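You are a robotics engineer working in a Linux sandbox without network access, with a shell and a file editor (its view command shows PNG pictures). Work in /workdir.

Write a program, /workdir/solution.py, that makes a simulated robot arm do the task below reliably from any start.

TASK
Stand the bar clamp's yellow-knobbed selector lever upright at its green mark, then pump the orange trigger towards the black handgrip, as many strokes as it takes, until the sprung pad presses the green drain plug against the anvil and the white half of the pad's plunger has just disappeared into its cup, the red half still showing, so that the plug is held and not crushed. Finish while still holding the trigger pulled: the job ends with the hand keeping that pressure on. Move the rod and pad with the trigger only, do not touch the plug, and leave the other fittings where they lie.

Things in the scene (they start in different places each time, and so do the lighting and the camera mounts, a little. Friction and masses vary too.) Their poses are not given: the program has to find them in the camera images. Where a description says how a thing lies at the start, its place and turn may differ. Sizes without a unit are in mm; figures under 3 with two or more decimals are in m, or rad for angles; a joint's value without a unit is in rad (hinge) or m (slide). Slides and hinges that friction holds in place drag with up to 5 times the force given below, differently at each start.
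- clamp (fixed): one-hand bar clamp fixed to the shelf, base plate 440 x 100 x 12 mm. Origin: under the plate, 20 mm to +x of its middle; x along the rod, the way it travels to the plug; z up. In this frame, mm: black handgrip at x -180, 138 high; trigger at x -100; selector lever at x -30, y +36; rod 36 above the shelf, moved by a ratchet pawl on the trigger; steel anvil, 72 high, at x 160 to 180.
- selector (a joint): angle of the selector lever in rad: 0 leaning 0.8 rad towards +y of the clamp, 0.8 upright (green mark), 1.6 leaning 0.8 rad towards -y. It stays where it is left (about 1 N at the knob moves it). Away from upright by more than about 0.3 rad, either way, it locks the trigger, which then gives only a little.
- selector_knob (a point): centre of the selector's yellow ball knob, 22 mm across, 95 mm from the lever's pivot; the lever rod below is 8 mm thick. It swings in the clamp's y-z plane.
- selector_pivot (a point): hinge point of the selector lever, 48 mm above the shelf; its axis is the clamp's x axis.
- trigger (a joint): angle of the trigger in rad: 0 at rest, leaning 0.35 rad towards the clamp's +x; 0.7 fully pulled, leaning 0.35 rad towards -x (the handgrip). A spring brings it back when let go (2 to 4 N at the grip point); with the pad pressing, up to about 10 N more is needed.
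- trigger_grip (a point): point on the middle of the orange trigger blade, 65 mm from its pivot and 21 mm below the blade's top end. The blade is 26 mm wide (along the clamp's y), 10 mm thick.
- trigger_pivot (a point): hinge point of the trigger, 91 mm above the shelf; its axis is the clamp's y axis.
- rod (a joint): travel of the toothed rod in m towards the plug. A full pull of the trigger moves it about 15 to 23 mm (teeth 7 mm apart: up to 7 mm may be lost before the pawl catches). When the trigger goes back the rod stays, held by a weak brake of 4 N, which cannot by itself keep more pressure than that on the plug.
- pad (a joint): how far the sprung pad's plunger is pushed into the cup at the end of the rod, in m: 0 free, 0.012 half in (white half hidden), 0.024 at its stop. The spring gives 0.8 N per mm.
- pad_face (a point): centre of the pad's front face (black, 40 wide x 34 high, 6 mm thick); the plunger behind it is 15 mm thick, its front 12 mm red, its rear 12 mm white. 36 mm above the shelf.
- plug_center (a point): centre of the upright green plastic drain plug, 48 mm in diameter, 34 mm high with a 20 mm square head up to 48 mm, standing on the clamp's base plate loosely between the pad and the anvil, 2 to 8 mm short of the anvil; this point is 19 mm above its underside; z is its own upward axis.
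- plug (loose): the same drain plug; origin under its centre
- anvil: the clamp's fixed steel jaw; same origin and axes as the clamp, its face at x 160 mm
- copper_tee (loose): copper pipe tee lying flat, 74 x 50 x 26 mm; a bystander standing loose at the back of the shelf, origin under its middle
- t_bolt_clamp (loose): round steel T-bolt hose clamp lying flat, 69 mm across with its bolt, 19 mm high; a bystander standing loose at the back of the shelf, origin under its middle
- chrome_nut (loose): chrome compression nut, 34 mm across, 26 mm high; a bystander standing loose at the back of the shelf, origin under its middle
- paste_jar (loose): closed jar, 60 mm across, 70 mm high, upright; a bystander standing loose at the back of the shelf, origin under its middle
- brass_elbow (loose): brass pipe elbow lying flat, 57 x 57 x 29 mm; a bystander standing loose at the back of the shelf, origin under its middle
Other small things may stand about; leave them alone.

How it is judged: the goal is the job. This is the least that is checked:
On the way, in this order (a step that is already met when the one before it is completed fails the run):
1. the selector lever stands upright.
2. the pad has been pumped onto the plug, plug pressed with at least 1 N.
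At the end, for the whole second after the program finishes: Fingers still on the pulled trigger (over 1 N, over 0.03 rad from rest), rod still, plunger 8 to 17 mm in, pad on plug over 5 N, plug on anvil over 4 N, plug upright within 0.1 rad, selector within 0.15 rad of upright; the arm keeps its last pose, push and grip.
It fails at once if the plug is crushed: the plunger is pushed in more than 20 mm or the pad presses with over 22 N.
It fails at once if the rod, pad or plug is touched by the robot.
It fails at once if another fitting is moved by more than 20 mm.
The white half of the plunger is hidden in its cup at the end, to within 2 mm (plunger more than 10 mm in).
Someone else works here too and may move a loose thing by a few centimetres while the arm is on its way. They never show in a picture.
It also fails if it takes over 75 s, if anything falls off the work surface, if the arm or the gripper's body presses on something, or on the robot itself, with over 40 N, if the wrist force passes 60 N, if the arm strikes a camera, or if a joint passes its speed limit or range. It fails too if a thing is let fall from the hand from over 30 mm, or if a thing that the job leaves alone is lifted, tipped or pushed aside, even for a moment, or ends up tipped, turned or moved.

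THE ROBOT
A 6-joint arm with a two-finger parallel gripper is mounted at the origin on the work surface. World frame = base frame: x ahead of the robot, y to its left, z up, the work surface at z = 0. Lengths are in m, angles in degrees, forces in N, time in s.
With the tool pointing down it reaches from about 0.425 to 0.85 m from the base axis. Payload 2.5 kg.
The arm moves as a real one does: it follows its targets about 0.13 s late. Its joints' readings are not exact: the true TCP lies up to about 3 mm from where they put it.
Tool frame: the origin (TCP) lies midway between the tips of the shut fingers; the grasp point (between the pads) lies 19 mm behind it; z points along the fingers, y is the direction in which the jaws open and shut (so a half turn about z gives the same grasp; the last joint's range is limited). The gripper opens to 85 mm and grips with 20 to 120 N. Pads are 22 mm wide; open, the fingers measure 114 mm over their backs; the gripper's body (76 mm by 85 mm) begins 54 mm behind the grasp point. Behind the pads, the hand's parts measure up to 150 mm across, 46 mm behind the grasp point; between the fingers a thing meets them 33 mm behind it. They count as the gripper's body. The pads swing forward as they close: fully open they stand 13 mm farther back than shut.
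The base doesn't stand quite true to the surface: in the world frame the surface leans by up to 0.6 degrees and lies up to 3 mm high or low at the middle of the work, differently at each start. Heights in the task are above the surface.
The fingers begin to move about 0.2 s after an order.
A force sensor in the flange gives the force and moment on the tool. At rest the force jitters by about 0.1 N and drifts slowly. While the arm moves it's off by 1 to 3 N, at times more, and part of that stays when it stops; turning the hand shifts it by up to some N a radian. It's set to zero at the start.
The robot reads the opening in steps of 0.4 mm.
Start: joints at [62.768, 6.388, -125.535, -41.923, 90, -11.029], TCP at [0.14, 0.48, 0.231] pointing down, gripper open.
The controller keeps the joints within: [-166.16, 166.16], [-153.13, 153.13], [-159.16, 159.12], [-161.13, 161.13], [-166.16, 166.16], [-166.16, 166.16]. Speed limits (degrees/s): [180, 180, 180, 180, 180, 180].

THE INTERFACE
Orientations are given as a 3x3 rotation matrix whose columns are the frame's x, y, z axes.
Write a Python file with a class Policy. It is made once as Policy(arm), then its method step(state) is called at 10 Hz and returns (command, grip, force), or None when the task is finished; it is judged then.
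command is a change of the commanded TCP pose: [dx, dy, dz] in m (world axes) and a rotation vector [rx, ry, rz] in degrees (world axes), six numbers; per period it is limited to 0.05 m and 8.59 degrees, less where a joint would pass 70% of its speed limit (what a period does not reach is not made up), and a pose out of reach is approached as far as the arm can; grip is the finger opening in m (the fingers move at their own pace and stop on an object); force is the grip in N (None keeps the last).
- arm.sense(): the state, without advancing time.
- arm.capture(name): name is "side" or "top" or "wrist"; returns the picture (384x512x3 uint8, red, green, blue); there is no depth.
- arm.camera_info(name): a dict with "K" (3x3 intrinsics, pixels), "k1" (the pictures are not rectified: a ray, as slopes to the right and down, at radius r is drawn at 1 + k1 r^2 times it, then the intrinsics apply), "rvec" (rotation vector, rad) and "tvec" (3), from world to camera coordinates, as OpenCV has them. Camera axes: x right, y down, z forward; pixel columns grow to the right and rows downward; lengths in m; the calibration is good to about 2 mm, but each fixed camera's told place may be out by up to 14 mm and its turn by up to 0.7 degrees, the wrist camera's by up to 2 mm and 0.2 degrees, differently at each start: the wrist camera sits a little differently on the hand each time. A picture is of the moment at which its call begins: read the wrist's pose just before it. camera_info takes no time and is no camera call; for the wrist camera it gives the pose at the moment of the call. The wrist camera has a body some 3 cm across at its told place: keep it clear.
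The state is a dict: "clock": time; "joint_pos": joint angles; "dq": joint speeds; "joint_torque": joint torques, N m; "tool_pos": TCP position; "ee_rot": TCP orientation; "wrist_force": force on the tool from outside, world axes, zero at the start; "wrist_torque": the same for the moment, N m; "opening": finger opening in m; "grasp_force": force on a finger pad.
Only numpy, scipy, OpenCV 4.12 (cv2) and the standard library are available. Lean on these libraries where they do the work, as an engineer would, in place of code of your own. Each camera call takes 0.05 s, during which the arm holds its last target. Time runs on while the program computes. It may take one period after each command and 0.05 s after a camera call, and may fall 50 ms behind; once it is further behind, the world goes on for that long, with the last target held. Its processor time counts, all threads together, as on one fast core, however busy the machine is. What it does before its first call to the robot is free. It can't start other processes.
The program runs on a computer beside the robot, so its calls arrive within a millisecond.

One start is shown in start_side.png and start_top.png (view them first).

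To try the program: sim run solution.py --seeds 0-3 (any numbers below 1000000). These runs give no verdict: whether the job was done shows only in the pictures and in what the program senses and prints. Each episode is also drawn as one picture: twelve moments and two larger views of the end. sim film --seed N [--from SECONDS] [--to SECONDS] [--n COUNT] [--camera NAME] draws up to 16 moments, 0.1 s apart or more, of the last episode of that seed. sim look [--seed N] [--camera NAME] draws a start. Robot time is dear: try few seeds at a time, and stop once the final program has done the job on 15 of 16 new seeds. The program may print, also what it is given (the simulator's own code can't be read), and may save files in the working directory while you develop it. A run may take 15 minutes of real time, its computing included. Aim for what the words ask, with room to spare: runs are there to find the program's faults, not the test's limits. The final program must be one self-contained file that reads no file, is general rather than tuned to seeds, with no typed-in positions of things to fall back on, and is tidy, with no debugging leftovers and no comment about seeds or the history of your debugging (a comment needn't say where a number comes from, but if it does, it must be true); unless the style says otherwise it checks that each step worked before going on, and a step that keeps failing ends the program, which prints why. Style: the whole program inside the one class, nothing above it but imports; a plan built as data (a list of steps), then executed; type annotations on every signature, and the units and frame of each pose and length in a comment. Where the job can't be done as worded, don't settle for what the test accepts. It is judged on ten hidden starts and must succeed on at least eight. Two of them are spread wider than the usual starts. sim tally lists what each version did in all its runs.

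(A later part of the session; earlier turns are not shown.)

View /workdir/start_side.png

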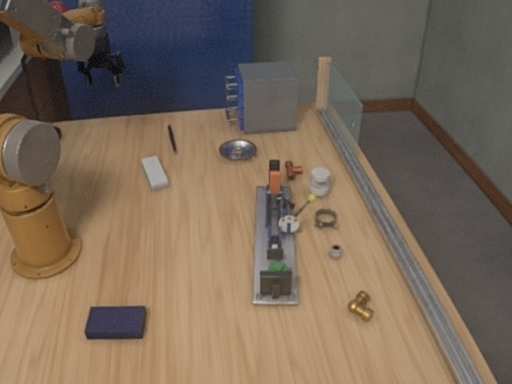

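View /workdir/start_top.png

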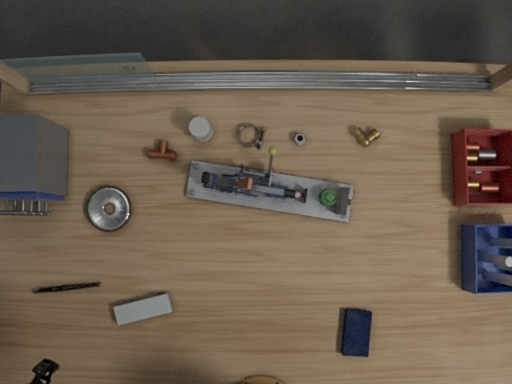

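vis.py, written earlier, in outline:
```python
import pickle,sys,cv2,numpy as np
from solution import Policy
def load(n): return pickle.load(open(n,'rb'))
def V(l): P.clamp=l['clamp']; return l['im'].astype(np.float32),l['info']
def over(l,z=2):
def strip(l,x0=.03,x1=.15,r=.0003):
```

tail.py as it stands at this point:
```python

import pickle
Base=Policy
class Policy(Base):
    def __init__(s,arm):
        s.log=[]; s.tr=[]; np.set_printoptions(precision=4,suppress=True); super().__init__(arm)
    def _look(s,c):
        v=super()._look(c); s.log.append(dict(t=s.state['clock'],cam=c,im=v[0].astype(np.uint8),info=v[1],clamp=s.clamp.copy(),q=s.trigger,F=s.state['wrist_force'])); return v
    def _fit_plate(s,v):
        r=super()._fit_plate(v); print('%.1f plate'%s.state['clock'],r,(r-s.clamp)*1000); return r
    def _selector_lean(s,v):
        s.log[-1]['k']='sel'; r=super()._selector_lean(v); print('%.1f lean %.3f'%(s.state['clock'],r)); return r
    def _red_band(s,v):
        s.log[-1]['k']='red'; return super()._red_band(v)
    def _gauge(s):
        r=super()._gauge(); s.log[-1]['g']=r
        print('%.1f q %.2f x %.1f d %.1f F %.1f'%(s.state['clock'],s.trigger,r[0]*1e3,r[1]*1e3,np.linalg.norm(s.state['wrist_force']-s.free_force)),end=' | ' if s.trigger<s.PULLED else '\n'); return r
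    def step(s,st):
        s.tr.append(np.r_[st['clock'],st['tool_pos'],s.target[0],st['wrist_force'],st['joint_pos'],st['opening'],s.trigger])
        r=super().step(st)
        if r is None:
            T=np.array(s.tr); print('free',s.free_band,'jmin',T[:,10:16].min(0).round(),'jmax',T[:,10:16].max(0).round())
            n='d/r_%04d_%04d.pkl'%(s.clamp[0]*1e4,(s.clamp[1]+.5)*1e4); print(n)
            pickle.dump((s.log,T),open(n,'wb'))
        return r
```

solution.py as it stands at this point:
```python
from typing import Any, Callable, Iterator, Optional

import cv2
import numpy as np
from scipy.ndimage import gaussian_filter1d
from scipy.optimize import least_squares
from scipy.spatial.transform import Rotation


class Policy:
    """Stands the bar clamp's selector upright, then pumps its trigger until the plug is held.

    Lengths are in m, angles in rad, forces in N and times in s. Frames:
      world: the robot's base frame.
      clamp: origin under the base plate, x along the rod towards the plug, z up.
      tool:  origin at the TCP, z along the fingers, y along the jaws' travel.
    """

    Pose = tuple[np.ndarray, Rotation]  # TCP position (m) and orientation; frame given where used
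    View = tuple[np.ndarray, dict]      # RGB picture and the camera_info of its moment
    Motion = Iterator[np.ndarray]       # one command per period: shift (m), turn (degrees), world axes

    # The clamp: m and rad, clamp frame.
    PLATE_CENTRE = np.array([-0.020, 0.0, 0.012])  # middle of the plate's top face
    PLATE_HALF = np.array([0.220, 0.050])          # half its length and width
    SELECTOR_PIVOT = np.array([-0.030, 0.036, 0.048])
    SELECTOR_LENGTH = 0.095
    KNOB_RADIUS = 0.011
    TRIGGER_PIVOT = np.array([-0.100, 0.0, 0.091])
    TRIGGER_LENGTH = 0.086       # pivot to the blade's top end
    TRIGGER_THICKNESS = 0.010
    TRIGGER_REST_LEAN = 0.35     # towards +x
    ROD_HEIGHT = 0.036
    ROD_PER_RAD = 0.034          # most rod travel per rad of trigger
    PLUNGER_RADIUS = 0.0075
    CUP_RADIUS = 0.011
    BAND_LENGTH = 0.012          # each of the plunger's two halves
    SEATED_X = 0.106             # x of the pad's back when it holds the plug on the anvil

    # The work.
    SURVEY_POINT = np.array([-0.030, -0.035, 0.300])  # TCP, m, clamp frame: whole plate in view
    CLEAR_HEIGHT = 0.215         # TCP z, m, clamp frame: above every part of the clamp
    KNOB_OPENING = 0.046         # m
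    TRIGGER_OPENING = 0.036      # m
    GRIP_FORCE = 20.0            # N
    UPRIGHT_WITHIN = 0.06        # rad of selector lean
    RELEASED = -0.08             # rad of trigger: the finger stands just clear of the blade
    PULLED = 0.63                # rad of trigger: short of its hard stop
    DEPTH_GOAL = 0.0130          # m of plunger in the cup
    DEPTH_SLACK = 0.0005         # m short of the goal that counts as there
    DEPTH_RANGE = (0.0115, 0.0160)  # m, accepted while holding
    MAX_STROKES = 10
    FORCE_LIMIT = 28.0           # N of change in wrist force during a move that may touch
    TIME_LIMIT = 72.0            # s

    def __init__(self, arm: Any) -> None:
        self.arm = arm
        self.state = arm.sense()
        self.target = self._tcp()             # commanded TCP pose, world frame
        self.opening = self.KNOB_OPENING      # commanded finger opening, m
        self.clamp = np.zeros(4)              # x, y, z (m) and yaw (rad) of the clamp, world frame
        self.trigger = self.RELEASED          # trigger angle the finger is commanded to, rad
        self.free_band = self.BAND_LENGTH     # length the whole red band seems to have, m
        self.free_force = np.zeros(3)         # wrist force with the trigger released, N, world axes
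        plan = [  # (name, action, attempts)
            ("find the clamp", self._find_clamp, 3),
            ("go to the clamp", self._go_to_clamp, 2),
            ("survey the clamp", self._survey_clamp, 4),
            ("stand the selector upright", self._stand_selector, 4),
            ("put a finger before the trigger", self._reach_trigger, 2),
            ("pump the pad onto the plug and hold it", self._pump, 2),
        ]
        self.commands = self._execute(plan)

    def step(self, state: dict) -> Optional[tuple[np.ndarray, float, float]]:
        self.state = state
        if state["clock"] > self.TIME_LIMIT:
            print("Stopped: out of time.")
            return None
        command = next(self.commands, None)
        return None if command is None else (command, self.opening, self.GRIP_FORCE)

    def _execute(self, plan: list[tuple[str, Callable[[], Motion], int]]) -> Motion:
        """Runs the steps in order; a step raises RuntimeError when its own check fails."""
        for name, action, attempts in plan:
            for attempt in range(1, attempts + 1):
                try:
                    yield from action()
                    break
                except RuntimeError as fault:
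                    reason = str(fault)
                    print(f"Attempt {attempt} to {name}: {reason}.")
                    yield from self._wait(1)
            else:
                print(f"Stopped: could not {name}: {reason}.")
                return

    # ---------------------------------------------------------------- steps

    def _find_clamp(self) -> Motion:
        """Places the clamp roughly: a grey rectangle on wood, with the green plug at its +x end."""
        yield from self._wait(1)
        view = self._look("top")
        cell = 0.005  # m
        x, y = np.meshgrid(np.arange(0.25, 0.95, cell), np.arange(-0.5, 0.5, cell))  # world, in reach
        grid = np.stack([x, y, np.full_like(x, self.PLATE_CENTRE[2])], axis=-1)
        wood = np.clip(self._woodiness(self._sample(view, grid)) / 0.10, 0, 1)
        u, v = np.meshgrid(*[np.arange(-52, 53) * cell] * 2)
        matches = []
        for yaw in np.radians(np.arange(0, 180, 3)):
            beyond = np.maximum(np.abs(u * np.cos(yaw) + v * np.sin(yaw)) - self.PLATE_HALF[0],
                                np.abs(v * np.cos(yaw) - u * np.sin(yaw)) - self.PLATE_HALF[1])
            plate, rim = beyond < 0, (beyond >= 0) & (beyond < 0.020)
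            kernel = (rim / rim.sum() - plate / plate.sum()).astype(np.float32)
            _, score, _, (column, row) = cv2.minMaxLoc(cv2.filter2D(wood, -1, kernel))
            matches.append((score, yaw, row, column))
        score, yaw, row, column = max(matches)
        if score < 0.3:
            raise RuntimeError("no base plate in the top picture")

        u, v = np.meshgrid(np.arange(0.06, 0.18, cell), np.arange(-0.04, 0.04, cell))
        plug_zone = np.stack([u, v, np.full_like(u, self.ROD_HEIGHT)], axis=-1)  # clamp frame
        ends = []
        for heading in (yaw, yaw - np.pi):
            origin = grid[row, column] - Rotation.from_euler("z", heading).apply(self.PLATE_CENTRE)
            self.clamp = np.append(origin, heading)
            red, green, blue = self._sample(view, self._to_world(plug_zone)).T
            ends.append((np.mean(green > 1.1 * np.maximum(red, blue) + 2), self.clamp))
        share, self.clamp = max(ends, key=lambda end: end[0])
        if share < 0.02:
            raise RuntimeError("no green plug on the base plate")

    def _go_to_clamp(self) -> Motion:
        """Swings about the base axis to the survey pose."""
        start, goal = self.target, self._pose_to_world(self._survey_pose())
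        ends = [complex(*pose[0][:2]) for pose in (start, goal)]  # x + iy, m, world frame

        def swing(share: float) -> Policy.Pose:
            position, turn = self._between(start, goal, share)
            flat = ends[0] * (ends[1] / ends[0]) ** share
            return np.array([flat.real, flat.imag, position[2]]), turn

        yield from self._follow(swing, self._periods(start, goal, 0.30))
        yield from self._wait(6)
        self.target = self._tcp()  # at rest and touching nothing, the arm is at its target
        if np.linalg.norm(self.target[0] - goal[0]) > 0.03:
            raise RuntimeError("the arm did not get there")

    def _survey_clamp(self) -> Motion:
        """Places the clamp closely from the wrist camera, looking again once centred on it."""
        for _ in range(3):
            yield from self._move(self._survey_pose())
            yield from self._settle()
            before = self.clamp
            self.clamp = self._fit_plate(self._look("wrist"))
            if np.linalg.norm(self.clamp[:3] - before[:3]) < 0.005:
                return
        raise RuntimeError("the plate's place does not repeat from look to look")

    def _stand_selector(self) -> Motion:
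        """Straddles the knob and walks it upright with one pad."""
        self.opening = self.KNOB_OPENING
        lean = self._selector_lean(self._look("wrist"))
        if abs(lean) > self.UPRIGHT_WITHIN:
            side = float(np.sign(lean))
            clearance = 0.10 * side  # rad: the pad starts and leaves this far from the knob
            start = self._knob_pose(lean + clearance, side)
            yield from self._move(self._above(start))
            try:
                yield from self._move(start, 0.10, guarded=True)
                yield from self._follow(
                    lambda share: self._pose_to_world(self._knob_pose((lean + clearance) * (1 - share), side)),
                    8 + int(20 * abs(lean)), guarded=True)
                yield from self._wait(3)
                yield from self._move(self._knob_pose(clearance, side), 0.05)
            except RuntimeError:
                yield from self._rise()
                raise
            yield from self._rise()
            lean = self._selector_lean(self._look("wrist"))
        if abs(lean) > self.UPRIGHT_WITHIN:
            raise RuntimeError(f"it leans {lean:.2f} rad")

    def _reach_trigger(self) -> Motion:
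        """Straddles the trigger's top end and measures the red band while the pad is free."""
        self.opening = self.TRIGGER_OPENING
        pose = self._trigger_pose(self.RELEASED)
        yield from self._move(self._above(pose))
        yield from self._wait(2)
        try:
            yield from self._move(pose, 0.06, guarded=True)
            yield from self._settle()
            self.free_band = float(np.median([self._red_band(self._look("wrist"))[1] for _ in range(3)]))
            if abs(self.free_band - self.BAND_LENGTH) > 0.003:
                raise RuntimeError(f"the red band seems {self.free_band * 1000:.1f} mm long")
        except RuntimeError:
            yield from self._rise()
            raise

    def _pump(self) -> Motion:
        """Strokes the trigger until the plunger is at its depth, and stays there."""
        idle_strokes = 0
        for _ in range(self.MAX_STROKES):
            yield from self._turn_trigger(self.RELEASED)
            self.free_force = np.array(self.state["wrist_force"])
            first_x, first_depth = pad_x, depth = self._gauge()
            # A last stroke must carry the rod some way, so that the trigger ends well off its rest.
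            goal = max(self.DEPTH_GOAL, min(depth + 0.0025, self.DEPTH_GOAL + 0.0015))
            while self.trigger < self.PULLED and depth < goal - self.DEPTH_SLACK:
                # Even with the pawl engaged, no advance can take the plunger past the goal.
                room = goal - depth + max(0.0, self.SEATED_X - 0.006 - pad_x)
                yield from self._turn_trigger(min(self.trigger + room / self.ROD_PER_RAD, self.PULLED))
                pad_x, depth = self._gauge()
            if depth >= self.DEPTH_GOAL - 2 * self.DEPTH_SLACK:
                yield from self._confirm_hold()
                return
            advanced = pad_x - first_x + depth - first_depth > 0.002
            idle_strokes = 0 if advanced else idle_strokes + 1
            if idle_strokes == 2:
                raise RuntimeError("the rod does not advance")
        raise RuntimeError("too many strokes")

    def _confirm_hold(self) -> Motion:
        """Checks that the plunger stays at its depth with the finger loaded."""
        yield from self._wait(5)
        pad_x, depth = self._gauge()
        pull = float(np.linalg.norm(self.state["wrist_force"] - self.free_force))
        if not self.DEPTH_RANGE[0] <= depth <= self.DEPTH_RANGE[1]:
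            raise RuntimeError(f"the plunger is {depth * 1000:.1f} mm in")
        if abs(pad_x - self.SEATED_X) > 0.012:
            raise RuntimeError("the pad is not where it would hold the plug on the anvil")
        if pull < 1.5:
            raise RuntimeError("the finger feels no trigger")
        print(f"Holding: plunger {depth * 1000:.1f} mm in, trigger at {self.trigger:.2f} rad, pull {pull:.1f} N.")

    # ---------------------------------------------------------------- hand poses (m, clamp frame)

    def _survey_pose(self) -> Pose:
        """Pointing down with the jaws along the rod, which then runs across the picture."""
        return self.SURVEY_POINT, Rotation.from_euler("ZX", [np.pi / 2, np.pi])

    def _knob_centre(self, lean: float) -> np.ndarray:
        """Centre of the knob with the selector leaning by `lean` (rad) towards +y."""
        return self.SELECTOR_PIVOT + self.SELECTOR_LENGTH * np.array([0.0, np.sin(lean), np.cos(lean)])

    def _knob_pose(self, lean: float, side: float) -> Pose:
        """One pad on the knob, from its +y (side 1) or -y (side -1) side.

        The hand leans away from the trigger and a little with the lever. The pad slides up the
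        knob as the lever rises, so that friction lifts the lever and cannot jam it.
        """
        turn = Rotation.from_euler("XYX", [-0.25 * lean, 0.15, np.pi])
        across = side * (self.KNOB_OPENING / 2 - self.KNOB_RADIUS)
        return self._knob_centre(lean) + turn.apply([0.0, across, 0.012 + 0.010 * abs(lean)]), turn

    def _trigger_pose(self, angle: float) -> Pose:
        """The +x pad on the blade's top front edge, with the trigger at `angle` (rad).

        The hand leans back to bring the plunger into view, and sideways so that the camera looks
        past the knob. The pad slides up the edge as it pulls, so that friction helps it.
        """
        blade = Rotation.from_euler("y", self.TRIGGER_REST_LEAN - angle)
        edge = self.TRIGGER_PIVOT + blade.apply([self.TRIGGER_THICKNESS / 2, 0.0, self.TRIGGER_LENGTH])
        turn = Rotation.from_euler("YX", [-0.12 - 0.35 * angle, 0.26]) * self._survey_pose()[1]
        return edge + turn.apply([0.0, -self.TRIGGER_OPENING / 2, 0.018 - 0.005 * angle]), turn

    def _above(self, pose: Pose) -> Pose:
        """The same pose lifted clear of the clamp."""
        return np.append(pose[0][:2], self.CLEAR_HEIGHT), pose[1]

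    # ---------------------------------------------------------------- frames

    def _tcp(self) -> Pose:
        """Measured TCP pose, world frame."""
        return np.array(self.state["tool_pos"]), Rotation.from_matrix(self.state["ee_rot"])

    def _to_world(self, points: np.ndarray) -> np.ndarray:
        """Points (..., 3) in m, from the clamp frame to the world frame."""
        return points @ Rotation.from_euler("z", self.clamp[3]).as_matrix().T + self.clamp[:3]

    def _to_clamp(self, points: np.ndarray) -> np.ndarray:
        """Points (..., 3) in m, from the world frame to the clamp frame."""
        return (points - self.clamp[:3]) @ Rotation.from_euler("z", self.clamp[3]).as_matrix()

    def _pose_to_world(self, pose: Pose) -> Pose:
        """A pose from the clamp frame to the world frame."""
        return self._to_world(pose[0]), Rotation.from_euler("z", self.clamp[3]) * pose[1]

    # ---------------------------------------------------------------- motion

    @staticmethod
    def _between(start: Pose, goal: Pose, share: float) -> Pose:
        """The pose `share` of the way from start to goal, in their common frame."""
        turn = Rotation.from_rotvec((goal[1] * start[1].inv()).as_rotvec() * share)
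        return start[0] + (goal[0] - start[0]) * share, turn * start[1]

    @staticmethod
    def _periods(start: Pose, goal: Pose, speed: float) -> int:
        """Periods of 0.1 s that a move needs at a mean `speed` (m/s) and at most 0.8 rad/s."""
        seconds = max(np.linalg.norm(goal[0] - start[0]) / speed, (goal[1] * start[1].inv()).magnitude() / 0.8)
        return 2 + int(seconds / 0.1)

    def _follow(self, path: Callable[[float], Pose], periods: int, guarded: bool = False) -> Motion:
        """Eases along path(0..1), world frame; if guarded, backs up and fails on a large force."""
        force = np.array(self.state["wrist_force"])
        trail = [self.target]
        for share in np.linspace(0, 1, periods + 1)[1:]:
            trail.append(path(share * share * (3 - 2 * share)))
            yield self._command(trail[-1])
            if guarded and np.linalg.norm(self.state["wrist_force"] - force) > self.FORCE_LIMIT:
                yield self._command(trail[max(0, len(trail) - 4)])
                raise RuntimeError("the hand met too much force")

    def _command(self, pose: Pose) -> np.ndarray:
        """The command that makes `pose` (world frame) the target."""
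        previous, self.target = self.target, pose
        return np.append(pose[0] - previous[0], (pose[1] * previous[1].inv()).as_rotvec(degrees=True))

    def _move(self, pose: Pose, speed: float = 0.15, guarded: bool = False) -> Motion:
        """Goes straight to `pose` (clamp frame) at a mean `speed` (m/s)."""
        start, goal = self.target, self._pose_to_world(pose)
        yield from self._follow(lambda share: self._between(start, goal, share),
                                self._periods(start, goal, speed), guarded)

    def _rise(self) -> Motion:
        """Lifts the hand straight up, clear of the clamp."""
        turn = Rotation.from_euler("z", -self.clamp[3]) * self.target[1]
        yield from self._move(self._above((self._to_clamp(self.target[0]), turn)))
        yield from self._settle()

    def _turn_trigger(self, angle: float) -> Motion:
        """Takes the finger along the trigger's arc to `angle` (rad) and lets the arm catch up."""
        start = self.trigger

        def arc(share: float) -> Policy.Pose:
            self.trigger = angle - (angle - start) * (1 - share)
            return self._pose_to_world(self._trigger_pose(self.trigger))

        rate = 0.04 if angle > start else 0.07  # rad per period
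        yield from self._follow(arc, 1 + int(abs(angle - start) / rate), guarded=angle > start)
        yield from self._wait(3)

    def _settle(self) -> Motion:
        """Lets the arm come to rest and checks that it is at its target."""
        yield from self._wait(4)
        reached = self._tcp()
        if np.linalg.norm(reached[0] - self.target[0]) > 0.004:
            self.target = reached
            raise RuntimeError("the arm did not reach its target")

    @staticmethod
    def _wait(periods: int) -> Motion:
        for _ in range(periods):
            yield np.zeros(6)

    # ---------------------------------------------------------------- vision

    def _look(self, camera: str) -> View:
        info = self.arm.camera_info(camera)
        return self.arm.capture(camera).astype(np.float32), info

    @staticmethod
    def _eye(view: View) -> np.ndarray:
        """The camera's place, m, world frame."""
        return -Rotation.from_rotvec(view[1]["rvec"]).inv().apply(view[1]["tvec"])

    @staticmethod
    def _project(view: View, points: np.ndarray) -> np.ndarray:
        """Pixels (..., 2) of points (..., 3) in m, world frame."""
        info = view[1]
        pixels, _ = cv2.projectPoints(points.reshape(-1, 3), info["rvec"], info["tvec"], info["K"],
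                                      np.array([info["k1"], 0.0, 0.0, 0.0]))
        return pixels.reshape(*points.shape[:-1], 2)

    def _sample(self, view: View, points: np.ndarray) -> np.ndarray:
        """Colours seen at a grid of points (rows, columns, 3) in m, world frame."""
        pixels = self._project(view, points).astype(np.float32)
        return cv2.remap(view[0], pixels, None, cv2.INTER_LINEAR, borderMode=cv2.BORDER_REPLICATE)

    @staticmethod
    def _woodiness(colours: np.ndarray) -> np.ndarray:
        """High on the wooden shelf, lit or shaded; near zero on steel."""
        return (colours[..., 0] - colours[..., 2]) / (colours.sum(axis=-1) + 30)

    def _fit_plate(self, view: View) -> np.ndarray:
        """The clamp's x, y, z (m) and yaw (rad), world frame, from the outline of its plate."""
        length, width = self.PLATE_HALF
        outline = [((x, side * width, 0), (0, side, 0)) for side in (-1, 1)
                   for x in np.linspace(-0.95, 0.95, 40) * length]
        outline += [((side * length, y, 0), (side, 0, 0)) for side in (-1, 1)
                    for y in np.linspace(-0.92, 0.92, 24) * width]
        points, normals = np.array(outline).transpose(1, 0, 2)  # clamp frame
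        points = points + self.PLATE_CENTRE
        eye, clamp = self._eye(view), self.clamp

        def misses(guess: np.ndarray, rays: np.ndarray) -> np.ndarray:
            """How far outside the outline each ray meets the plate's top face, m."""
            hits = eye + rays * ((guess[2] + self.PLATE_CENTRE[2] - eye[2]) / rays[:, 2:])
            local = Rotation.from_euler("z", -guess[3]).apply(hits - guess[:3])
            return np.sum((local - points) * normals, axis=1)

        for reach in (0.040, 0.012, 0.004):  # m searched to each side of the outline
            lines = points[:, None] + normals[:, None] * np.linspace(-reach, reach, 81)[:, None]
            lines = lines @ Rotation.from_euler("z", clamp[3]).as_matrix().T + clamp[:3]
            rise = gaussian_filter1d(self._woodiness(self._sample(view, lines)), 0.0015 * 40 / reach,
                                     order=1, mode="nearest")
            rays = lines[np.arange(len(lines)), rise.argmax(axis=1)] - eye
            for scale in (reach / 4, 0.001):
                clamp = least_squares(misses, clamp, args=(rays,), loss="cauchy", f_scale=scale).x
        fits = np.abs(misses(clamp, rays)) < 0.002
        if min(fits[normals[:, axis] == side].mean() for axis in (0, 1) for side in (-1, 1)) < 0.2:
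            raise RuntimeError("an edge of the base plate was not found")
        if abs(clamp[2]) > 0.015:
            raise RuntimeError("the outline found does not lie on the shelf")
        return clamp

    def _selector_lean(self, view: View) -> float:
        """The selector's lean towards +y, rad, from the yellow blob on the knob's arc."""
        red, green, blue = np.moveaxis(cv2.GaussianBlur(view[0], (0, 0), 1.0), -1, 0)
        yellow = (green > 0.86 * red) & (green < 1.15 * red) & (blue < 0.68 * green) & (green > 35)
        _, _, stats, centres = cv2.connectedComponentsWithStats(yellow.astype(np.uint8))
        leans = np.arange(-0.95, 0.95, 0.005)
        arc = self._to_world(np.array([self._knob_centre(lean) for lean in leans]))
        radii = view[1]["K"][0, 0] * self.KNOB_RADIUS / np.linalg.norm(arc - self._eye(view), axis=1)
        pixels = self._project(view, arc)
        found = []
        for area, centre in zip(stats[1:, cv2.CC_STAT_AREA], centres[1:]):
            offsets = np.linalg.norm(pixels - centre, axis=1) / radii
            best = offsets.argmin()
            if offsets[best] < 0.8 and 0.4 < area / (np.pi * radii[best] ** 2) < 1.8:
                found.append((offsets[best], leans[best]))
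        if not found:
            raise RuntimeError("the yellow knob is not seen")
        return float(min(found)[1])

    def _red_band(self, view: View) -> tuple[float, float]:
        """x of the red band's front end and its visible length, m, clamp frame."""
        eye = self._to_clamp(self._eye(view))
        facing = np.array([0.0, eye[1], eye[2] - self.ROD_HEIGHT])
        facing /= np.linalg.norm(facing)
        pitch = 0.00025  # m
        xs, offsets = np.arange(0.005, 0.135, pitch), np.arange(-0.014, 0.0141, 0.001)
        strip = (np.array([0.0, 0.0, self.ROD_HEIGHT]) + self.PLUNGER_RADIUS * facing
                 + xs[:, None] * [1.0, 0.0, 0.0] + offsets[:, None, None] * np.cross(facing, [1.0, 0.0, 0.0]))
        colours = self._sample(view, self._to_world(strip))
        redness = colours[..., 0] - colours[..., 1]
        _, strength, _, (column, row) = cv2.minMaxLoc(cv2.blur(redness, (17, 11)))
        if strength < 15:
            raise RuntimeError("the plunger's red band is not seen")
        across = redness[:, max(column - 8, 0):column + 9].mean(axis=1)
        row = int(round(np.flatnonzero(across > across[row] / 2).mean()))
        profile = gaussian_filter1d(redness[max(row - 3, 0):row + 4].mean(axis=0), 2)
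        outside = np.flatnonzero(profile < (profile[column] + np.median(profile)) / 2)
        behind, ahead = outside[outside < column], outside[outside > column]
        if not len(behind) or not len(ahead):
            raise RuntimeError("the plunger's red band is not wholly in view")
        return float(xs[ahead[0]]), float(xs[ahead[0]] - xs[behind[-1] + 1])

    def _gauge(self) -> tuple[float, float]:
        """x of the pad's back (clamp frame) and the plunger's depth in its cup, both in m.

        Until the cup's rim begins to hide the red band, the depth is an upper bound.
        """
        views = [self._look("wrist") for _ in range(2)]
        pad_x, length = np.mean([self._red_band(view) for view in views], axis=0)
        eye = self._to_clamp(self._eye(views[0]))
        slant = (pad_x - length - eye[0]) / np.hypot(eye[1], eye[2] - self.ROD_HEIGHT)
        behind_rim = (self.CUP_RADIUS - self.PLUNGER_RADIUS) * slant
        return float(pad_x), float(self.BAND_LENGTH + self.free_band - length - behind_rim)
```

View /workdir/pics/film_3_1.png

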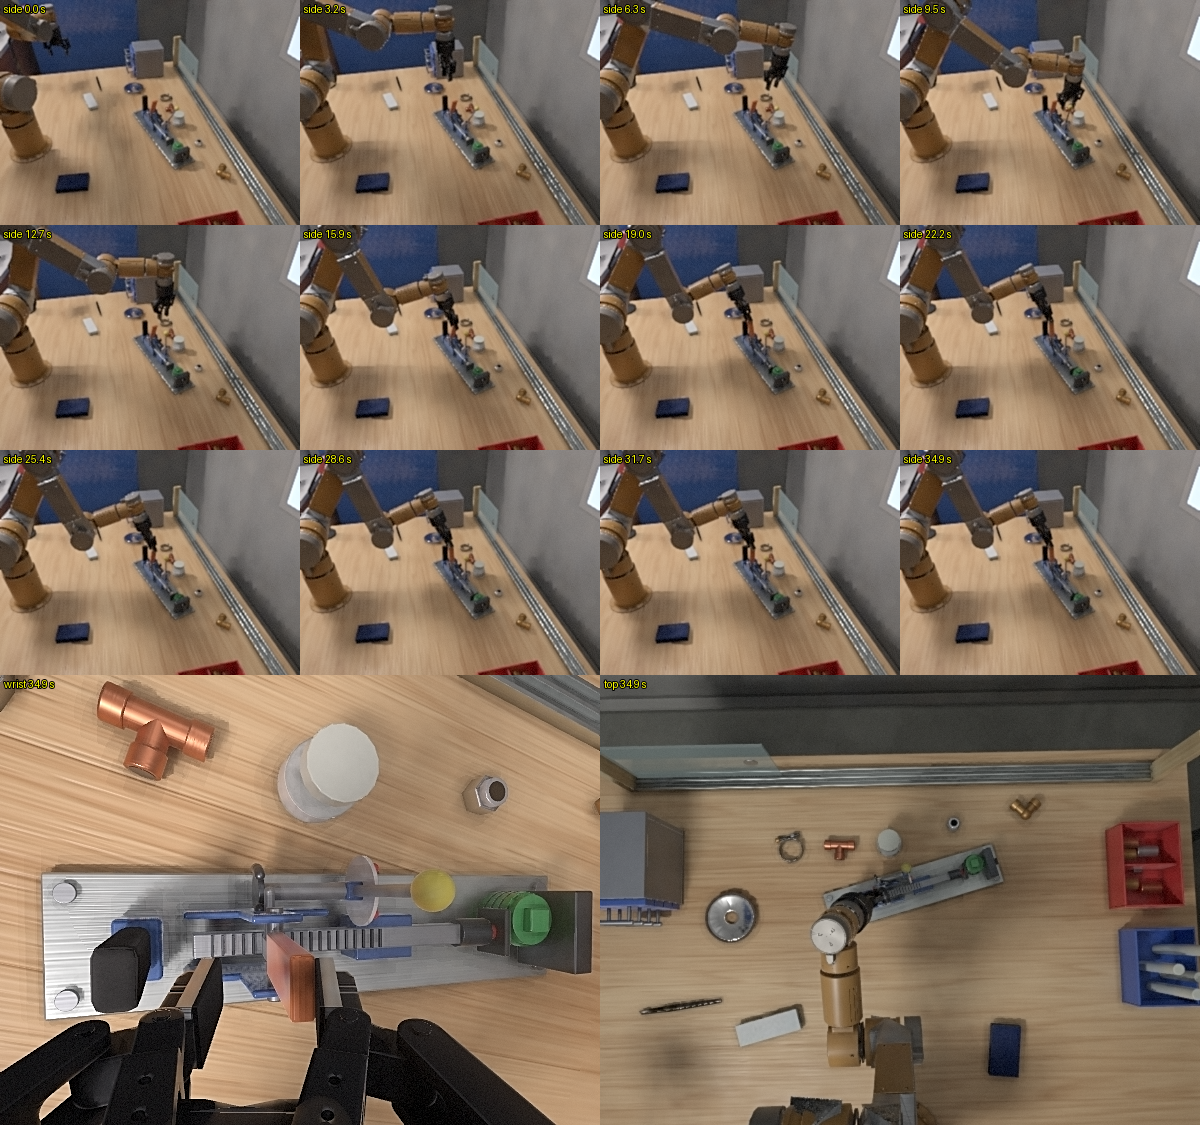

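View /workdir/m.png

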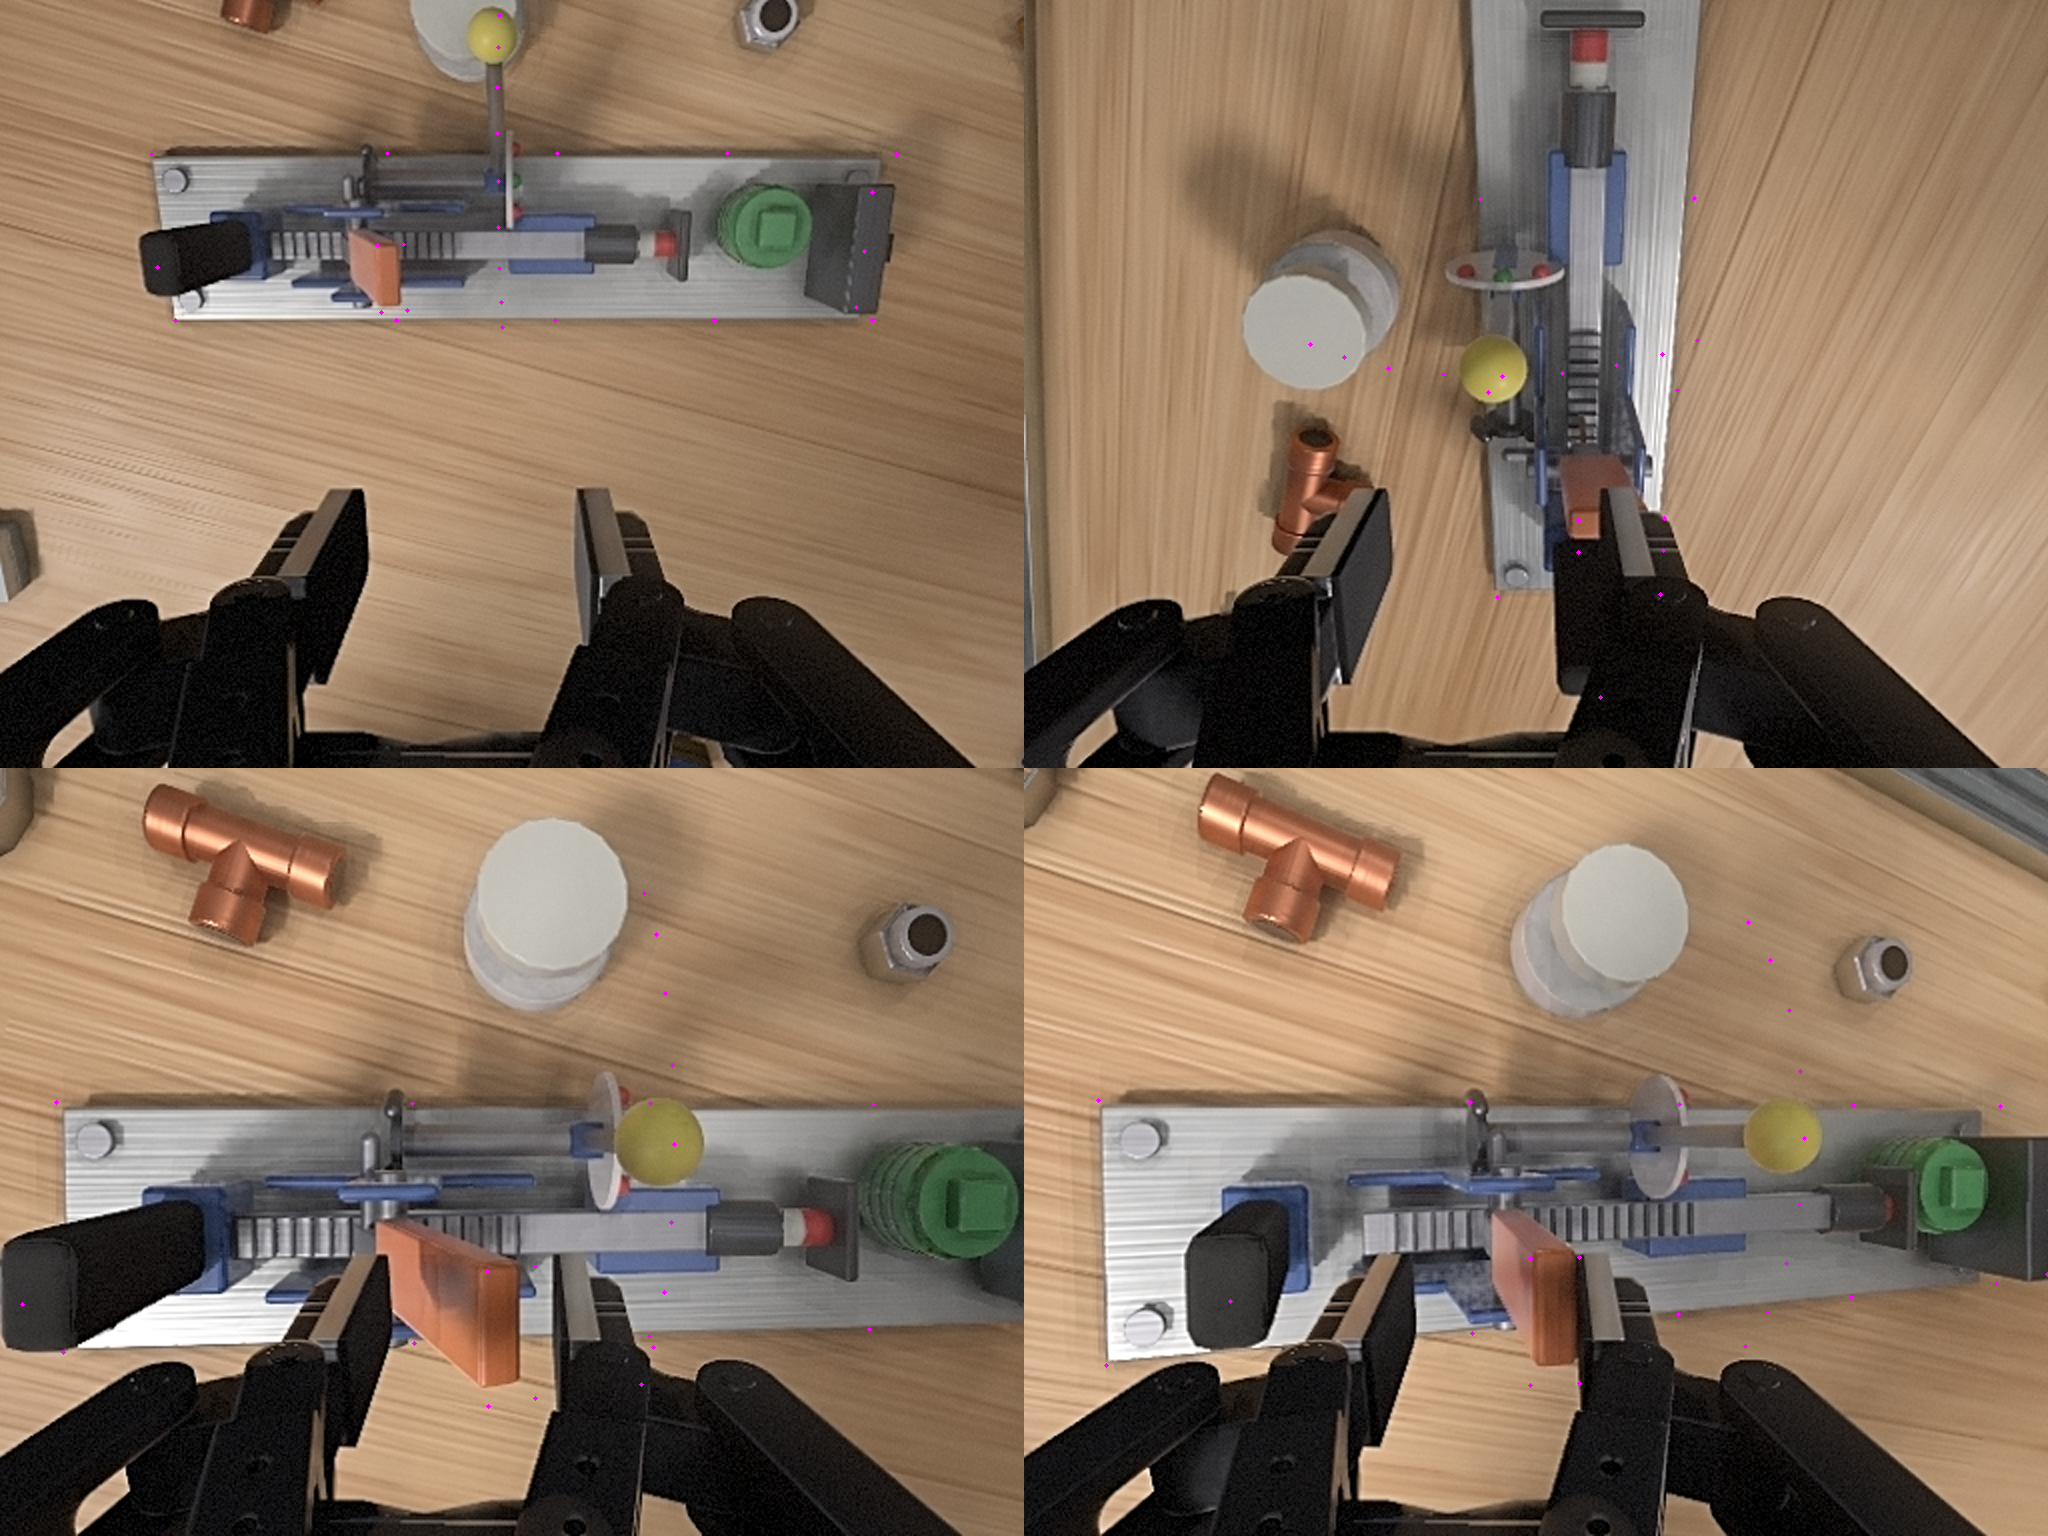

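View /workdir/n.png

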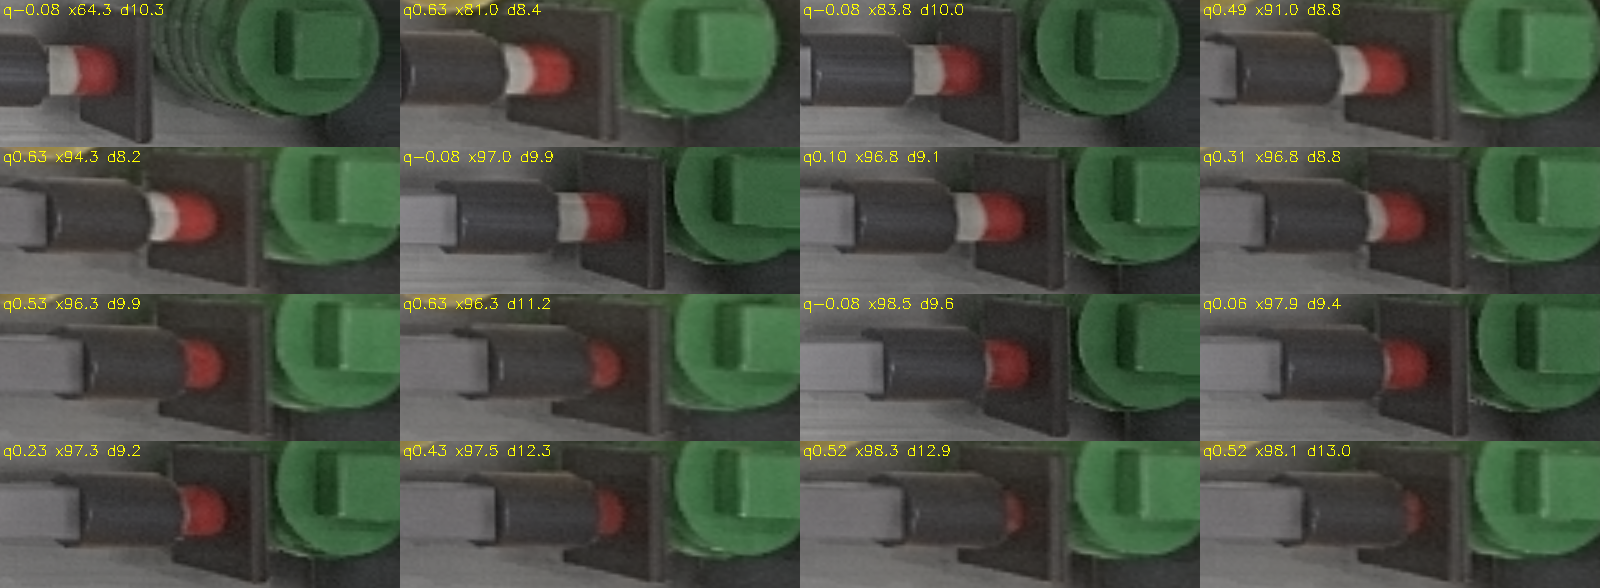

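```bash
cd /workdir; python3 - <<'E'
s=open('solution.py').read()
def rep(a,b):
    global s
    assert s.count(a)==1,a
    s=s.replace(a,b)
def between(a,b,new):
    global s
    i=s.index(a); j=s.index(b,i) if b else len(s)
    s=s[:i]+new+s[j:]
rep('''np.array([-0.030, -0.035, 0.300])  # TCP, m, clamp frame: whole plate in view''','''np.array([0.065, -0.035, 0.360])  # TCP, m, clamp frame: both plate ends in view''')
rep('''    BAND_LENGTH = 0.012          # each''','''    CUP_LENGTH = 0.030
    BAND_LENGTH = 0.012          # each''')
rep('''        self.free_band = self.BAND_LENGTH     # length the whole red band seems to have, m
''','''        self.free_span = 0.0                  # cup's back to pad's back with the pad free, m
''')
between('        for _ in range(3):\n            yield from self._move(self._survey_pose())','    def _stand_selector','''        for _ in range(3):
            yield from self._move(self._survey_pose())
            yield from self._settle()
            clamp, support = self._fit_plate(self._look("wrist"))
            shift = np.linalg.norm(clamp[:3] - self.clamp[:3])
            if abs(clamp[2]) > 0.030 or shift > 0.080:
                raise RuntimeError("the outline found is not the base plate's")
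            self.clamp = clamp
            if shift < 0.005 and support > 0.25:
                return
        raise RuntimeError("the plate's outline does not repeat from look to look")

''')
rep('''        self.opening = self.KNOB_OPENING
        lean =''','''        self.opening = self.KNOB_OPENING
        yield from self._move(self._above(self._knob_pose(0.0, 0.0)))
        yield from self._settle()
        lean =''')
rep('''from its +y (side 1) or -y (side -1) side.''','''from its +y (side 1) or -y (side -1) side; side 0 centres the hand.''')
rep('measures the red band while the pad is free','measures the plunger while the pad is free')
between('            self.free_band = float(','        except RuntimeError:','''            pad_x, _, cup_x = np.median([self._plunger_edges(self._look("wrist")) for _ in range(3)], axis=0)
            self.free_span = float(pad_x - cup_x)
            if abs(self.free_span - self.CUP_LENGTH - 2 * self.BAND_LENGTH) > 0.004:
                raise RuntimeError(f"cup and plunger seem {self.free_span * 1000:.1f} mm long")
''')
rep('''    def _fit_plate(self, view: View) -> np.ndarray:
        """The clamp's x, y, z (m) and yaw (rad), world frame, from the outline of its plate."""''','''    def _fit_plate(self, view: View) -> tuple[np.ndarray, float]:
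        """The clamp's x, y, z (m) and yaw (rad), world frame, from the outline of its plate.

        Also returns the share of the outline confirmed on the least well seen of its four edges.
        """''')
between('        def misses(','    def _selector_lean','''        def misses(guess: np.ndarray, rays: np.ndarray, used: np.ndarray) -> np.ndarray:
            """How far outside the outline each used ray meets the plate's top face, m."""
            hits = eye + rays * ((guess[2] + self.PLATE_CENTRE[2] - eye[2]) / rays[:, 2:])
            local = Rotation.from_euler("z", -guess[3]).apply(hits - guess[:3])
            return np.sum((local - points) * normals, axis=1) * used

        for reach in (0.045, 0.012, 0.004):  # m searched to each side of the outline
            lines = points[:, None] + normals[:, None] * np.linspace(-reach, reach, 81)[:, None]
            lines = lines @ Rotation.from_euler("z", clamp[3]).as_matrix().T + clamp[:3]
            rise = gaussian_filter1d(self._woodiness(self._sample(view, lines)), 0.0015 * 40 / reach,
                                     order=1, mode="nearest")
            rays = lines[np.arange(len(lines)), rise.argmax(axis=1)] - eye
            used = rise.max(axis=1) > 0.5 * np.median(rise.max(axis=1))
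            for scale in (reach / 4, 0.001):
                clamp = least_squares(misses, clamp, args=(rays, used), loss="cauchy", f_scale=scale).x
        fits = used & (np.abs(misses(clamp, rays, used)) < 0.002)
        return clamp, float(min(fits[normals[:, axis] == side].mean() for axis in (0, 1) for side in (-1, 1)))

''')
rep('''    def _red_band(self, view: View) -> tuple[float, float]:
        """x of the red band's front end and its visible length, m, clamp frame."""''','''    def _plunger_edges(self, view: View) -> tuple[float, float, float]:
        """x of the visible red band's front and rear ends and of the cup's back, m, clamp frame."""''')
rep('np.arange(0.005, 0.135, pitch)','np.arange(-0.060, 0.135, pitch)')
rep('''cv2.minMaxLoc(cv2.blur(redness, (17, 11)))''','''cv2.minMaxLoc(cv2.blur(redness, (17, 11)) * (xs > 0.005))''')
between('        profile = gaussian_filter1d(redness',None,'''        rows = slice(max(row - 3, 0), row + 4)
        profile = gaussian_filter1d(redness[rows].mean(axis=0), 2)
        outside = np.flatnonzero(profile < 0.55 * profile[column] + 0.45 * np.median(profile))
        behind, ahead = outside[outside < column], outside[outside > column]
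        if not len(behind) or not len(ahead):
            raise RuntimeError("the plunger's red band is not wholly in view")
        front, rear = xs[ahead[0]], xs[behind[-1] + 1]

        # The cup's back is the steepest fall from the bright rod to the dark cup.
        slope = gaussian_filter1d(colours[rows].mean(axis=(0, 2)), 5, order=1)
        exposed = front - xs - self.CUP_LENGTH
        possible = (exposed > 0.002) & (exposed < 2 * self.BAND_LENGTH + 0.005)
        return float(front), float(rear), float(xs[possible][slope[possible].argmin()])

    def _gauge(self) -> tuple[float, float]:
        """x of the pad's back (clamp frame) and the plunger's depth in its cup, both in m."""
        views = [self._look("wrist") for _ in range(2)]
        pad_x, red_x, cup_x = np.mean([self._plunger_edges(view) for view in views], axis=0)
        return float(pad_x), float(self.free_span - (pad_x - cup_x))
''')
open('solution.py','w').write(s)
t=open('tail.py').read()
t=t.replace("r,(r-s.clamp)*1000","r,(r[0]-s.clamp)*1000").replace('_red_band','_plunger_edges').replace('free_band','free_span')
open('tail.py','w').write(t)
E
cat > g.py <<'E'
from vis import *
for n in sys.argv[1:]:
    L,T=load(n); print(n)
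    for l in L:
        if l.get('k')=='red' and 'g' in l:
            f,r,c=np.array(P._plunger_edges(V(l)))*1e3; print('q %.2f front %.1f red %.1f cup %.1f span %.1f'%(l['q'],f,f-r,c,f-c))
E
python3 g.py d/r_6088_4368.pkl; cat solution.py tail.py > dev.py; sim run dev.py --seeds 1-3
```

```text
d/r_6088_4368.pkl
q -0.08 front 64.0 red 10.3 cup 13.3 span 50.8
q 0.63 front 80.8 red 10.8 cup 29.8 span 51.0
q -0.08 front 83.3 red 10.0 cup 32.8 span 50.5
q 0.49 front 90.8 red 10.5 cup 40.3 span 50.5
q 0.63 front 94.0 red 10.8 cup 43.3 span 50.8
q -0.08 front 96.5 red 10.0 cup 46.3 span 50.3
q 0.10 front 96.5 red 10.8 cup 45.8 span 50.8
q 0.31 front 96.5 red 10.8 cup 48.5 span 48.0
q 0.53 front 96.0 red 9.3 cup 54.0 span 42.0
q 0.63 front 96.0 red 7.8 cup 56.0 span 40.0
q -0.08 front 98.3 red 10.5 cup 54.3 span 44.0
q 0.06 front 97.5 red 10.5 cup 53.8 span 43.8
q 0.23 front 97.0 red 10.5 cup 53.0 span 44.0
q 0.43 front 97.0 red 6.8 cup 58.0 span 39.0
q 0.52 front 98.0 red 6.2 cup 60.3 span 37.8
q 0.52 front 97.8 red 6.0 cup 60.0 span 37.8
seed 1: ran (30.98 s, 0.08 s of it while the program computed)
  peaks (forces smoothed over 0.04 s; joint_speed as a share of its limit): {'wrist_N': 10.95, 'joint_speed': 0.48}
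  printed:
    4.1 plate (array([ 0.6064, -0.0594, -0.0018, -1.2902]), 0.7083333333333334) [ 11.2239 -15.0866  -1.8328  18.7652]
    4.9 plate (array([ 0.6061, -0.0593, -0.0018, -1.2908]), 0.7083333333333334) [-0.2538  0.0672  0.0355 -0.6088]
    7.4 lean 0.800
    13.5 lean 0.035
    18.2 q -0.08 x 72.5 d 0.3 F 0.0 | 20.4 q 0.63 x 93.3 d 0.3 F 8.3
    21.9 q -0.08 x 94.4 d 0.1 F 0.0 | 23.7 q 0.46 x 106.5 d 3.8 F 6.1 | 24.6 q 0.63 x 106.3 d 7.5 F 10.0
    26.1 q -0.08 x 107.1 d 7.4 F 0.0 | 27.0 q 0.09 x 106.9 d 7.6 F 1.5 | 27.8 q 0.24 x 107.0 d 9.8 F 8.5 | 28.5 q 0.34 x 107.5 d 12.3 F 10.0 | 29.0 q 0.36 x 107.8 d 12.5 F 10.3 | 29.6 q 0.36 x 107.6 d 12.6 F 10.3 | Holding: plunger 12.6 mm in, trigger at 0.36 rad, pull 10.3 N.
    free 0.05250000000000005 jmin [ -22.    6. -129.  -98.   75.  -38.] jmax [ 63.  50. -66.  -2.  98.  66.]
    d/r_6061_4406.pkl
seed 2: ran (10.63 s, 0.08 s of it while the program computed)
  peaks (forces smoothed over 0.04 s; joint_speed as a share of its limit): {'wrist_N': 0.94, 'joint_speed': 0.39}
  printed:
    3.7 plate (array([ 0.5158,  0.0397, -0.0023, -1.1994]), 0.5833333333333334) [-11.354   -1.6636  -2.3181   4.8699]
    4.4 plate (array([ 0.5159,  0.0398, -0.002 , -1.2   ]), 0.6666666666666666) [ 0.1273  0.1096  0.2847 -0.5692]
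    Attempt 1 to stand the selector upright: the yellow knob is not seen.
    Attempt 2 to stand the selector upright: the yellow knob is not seen.
    Attempt 3 to stand the selector upright: the yellow knob is not seen.
    Attempt 4 to stand the selector upright: the yellow knob is not seen.
    Stopped: could not stand the selector upright: the yellow knob is not seen.
    free 0.0 jmin [ -15.   -3. -126.  -42.   90.  -36.] jmax [  63.   15. -106.  -14.   98.   64.]
    d/r_5159_5397.pkl
seed 3: ran (11.04 s, 0.09 s of it while the program computed)
  peaks (forces smoothed over 0.04 s; joint_speed as a share of its limit): {'wrist_N': 0.87, 'joint_speed': 0.39}
  printed:
    4.1 plate (array([ 0.5225, -0.1148, -0.0037, -1.3802]), 0.6666666666666666) [ -1.6779   9.742   -3.6648 -18.8807]
    4.8 plate (array([ 0.5224, -0.1149, -0.0038, -1.3802]), 0.625) [-0.0311 -0.105  -0.1322  0.0563]
    Attempt 1 to stand the selector upright: the yellow knob is not seen.
    Attempt 2 to stand the selector upright: the yellow knob is not seen.
    Attempt 3 to stand the selector upright: the yellow knob is not seen.
    Attempt 4 to stand the selector upright: the yellow knob is not seen.
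    Stopped: could not stand the selector upright: the yellow knob is not seen.
    free 0.0 jmin [ -31.    1. -126.  -42.   90.  -43.] jmax [  63.   17. -102.  -14.   97.   58.]
    d/r_5224_3850.pkl
seed 1 drawn, picture: /workdir/pics/film_6_1.png
seed 2 drawn, picture: /workdir/pics/film_6_2.png
seed 3 drawn, picture: /workdir/pics/film_6_3.png
3 run
```

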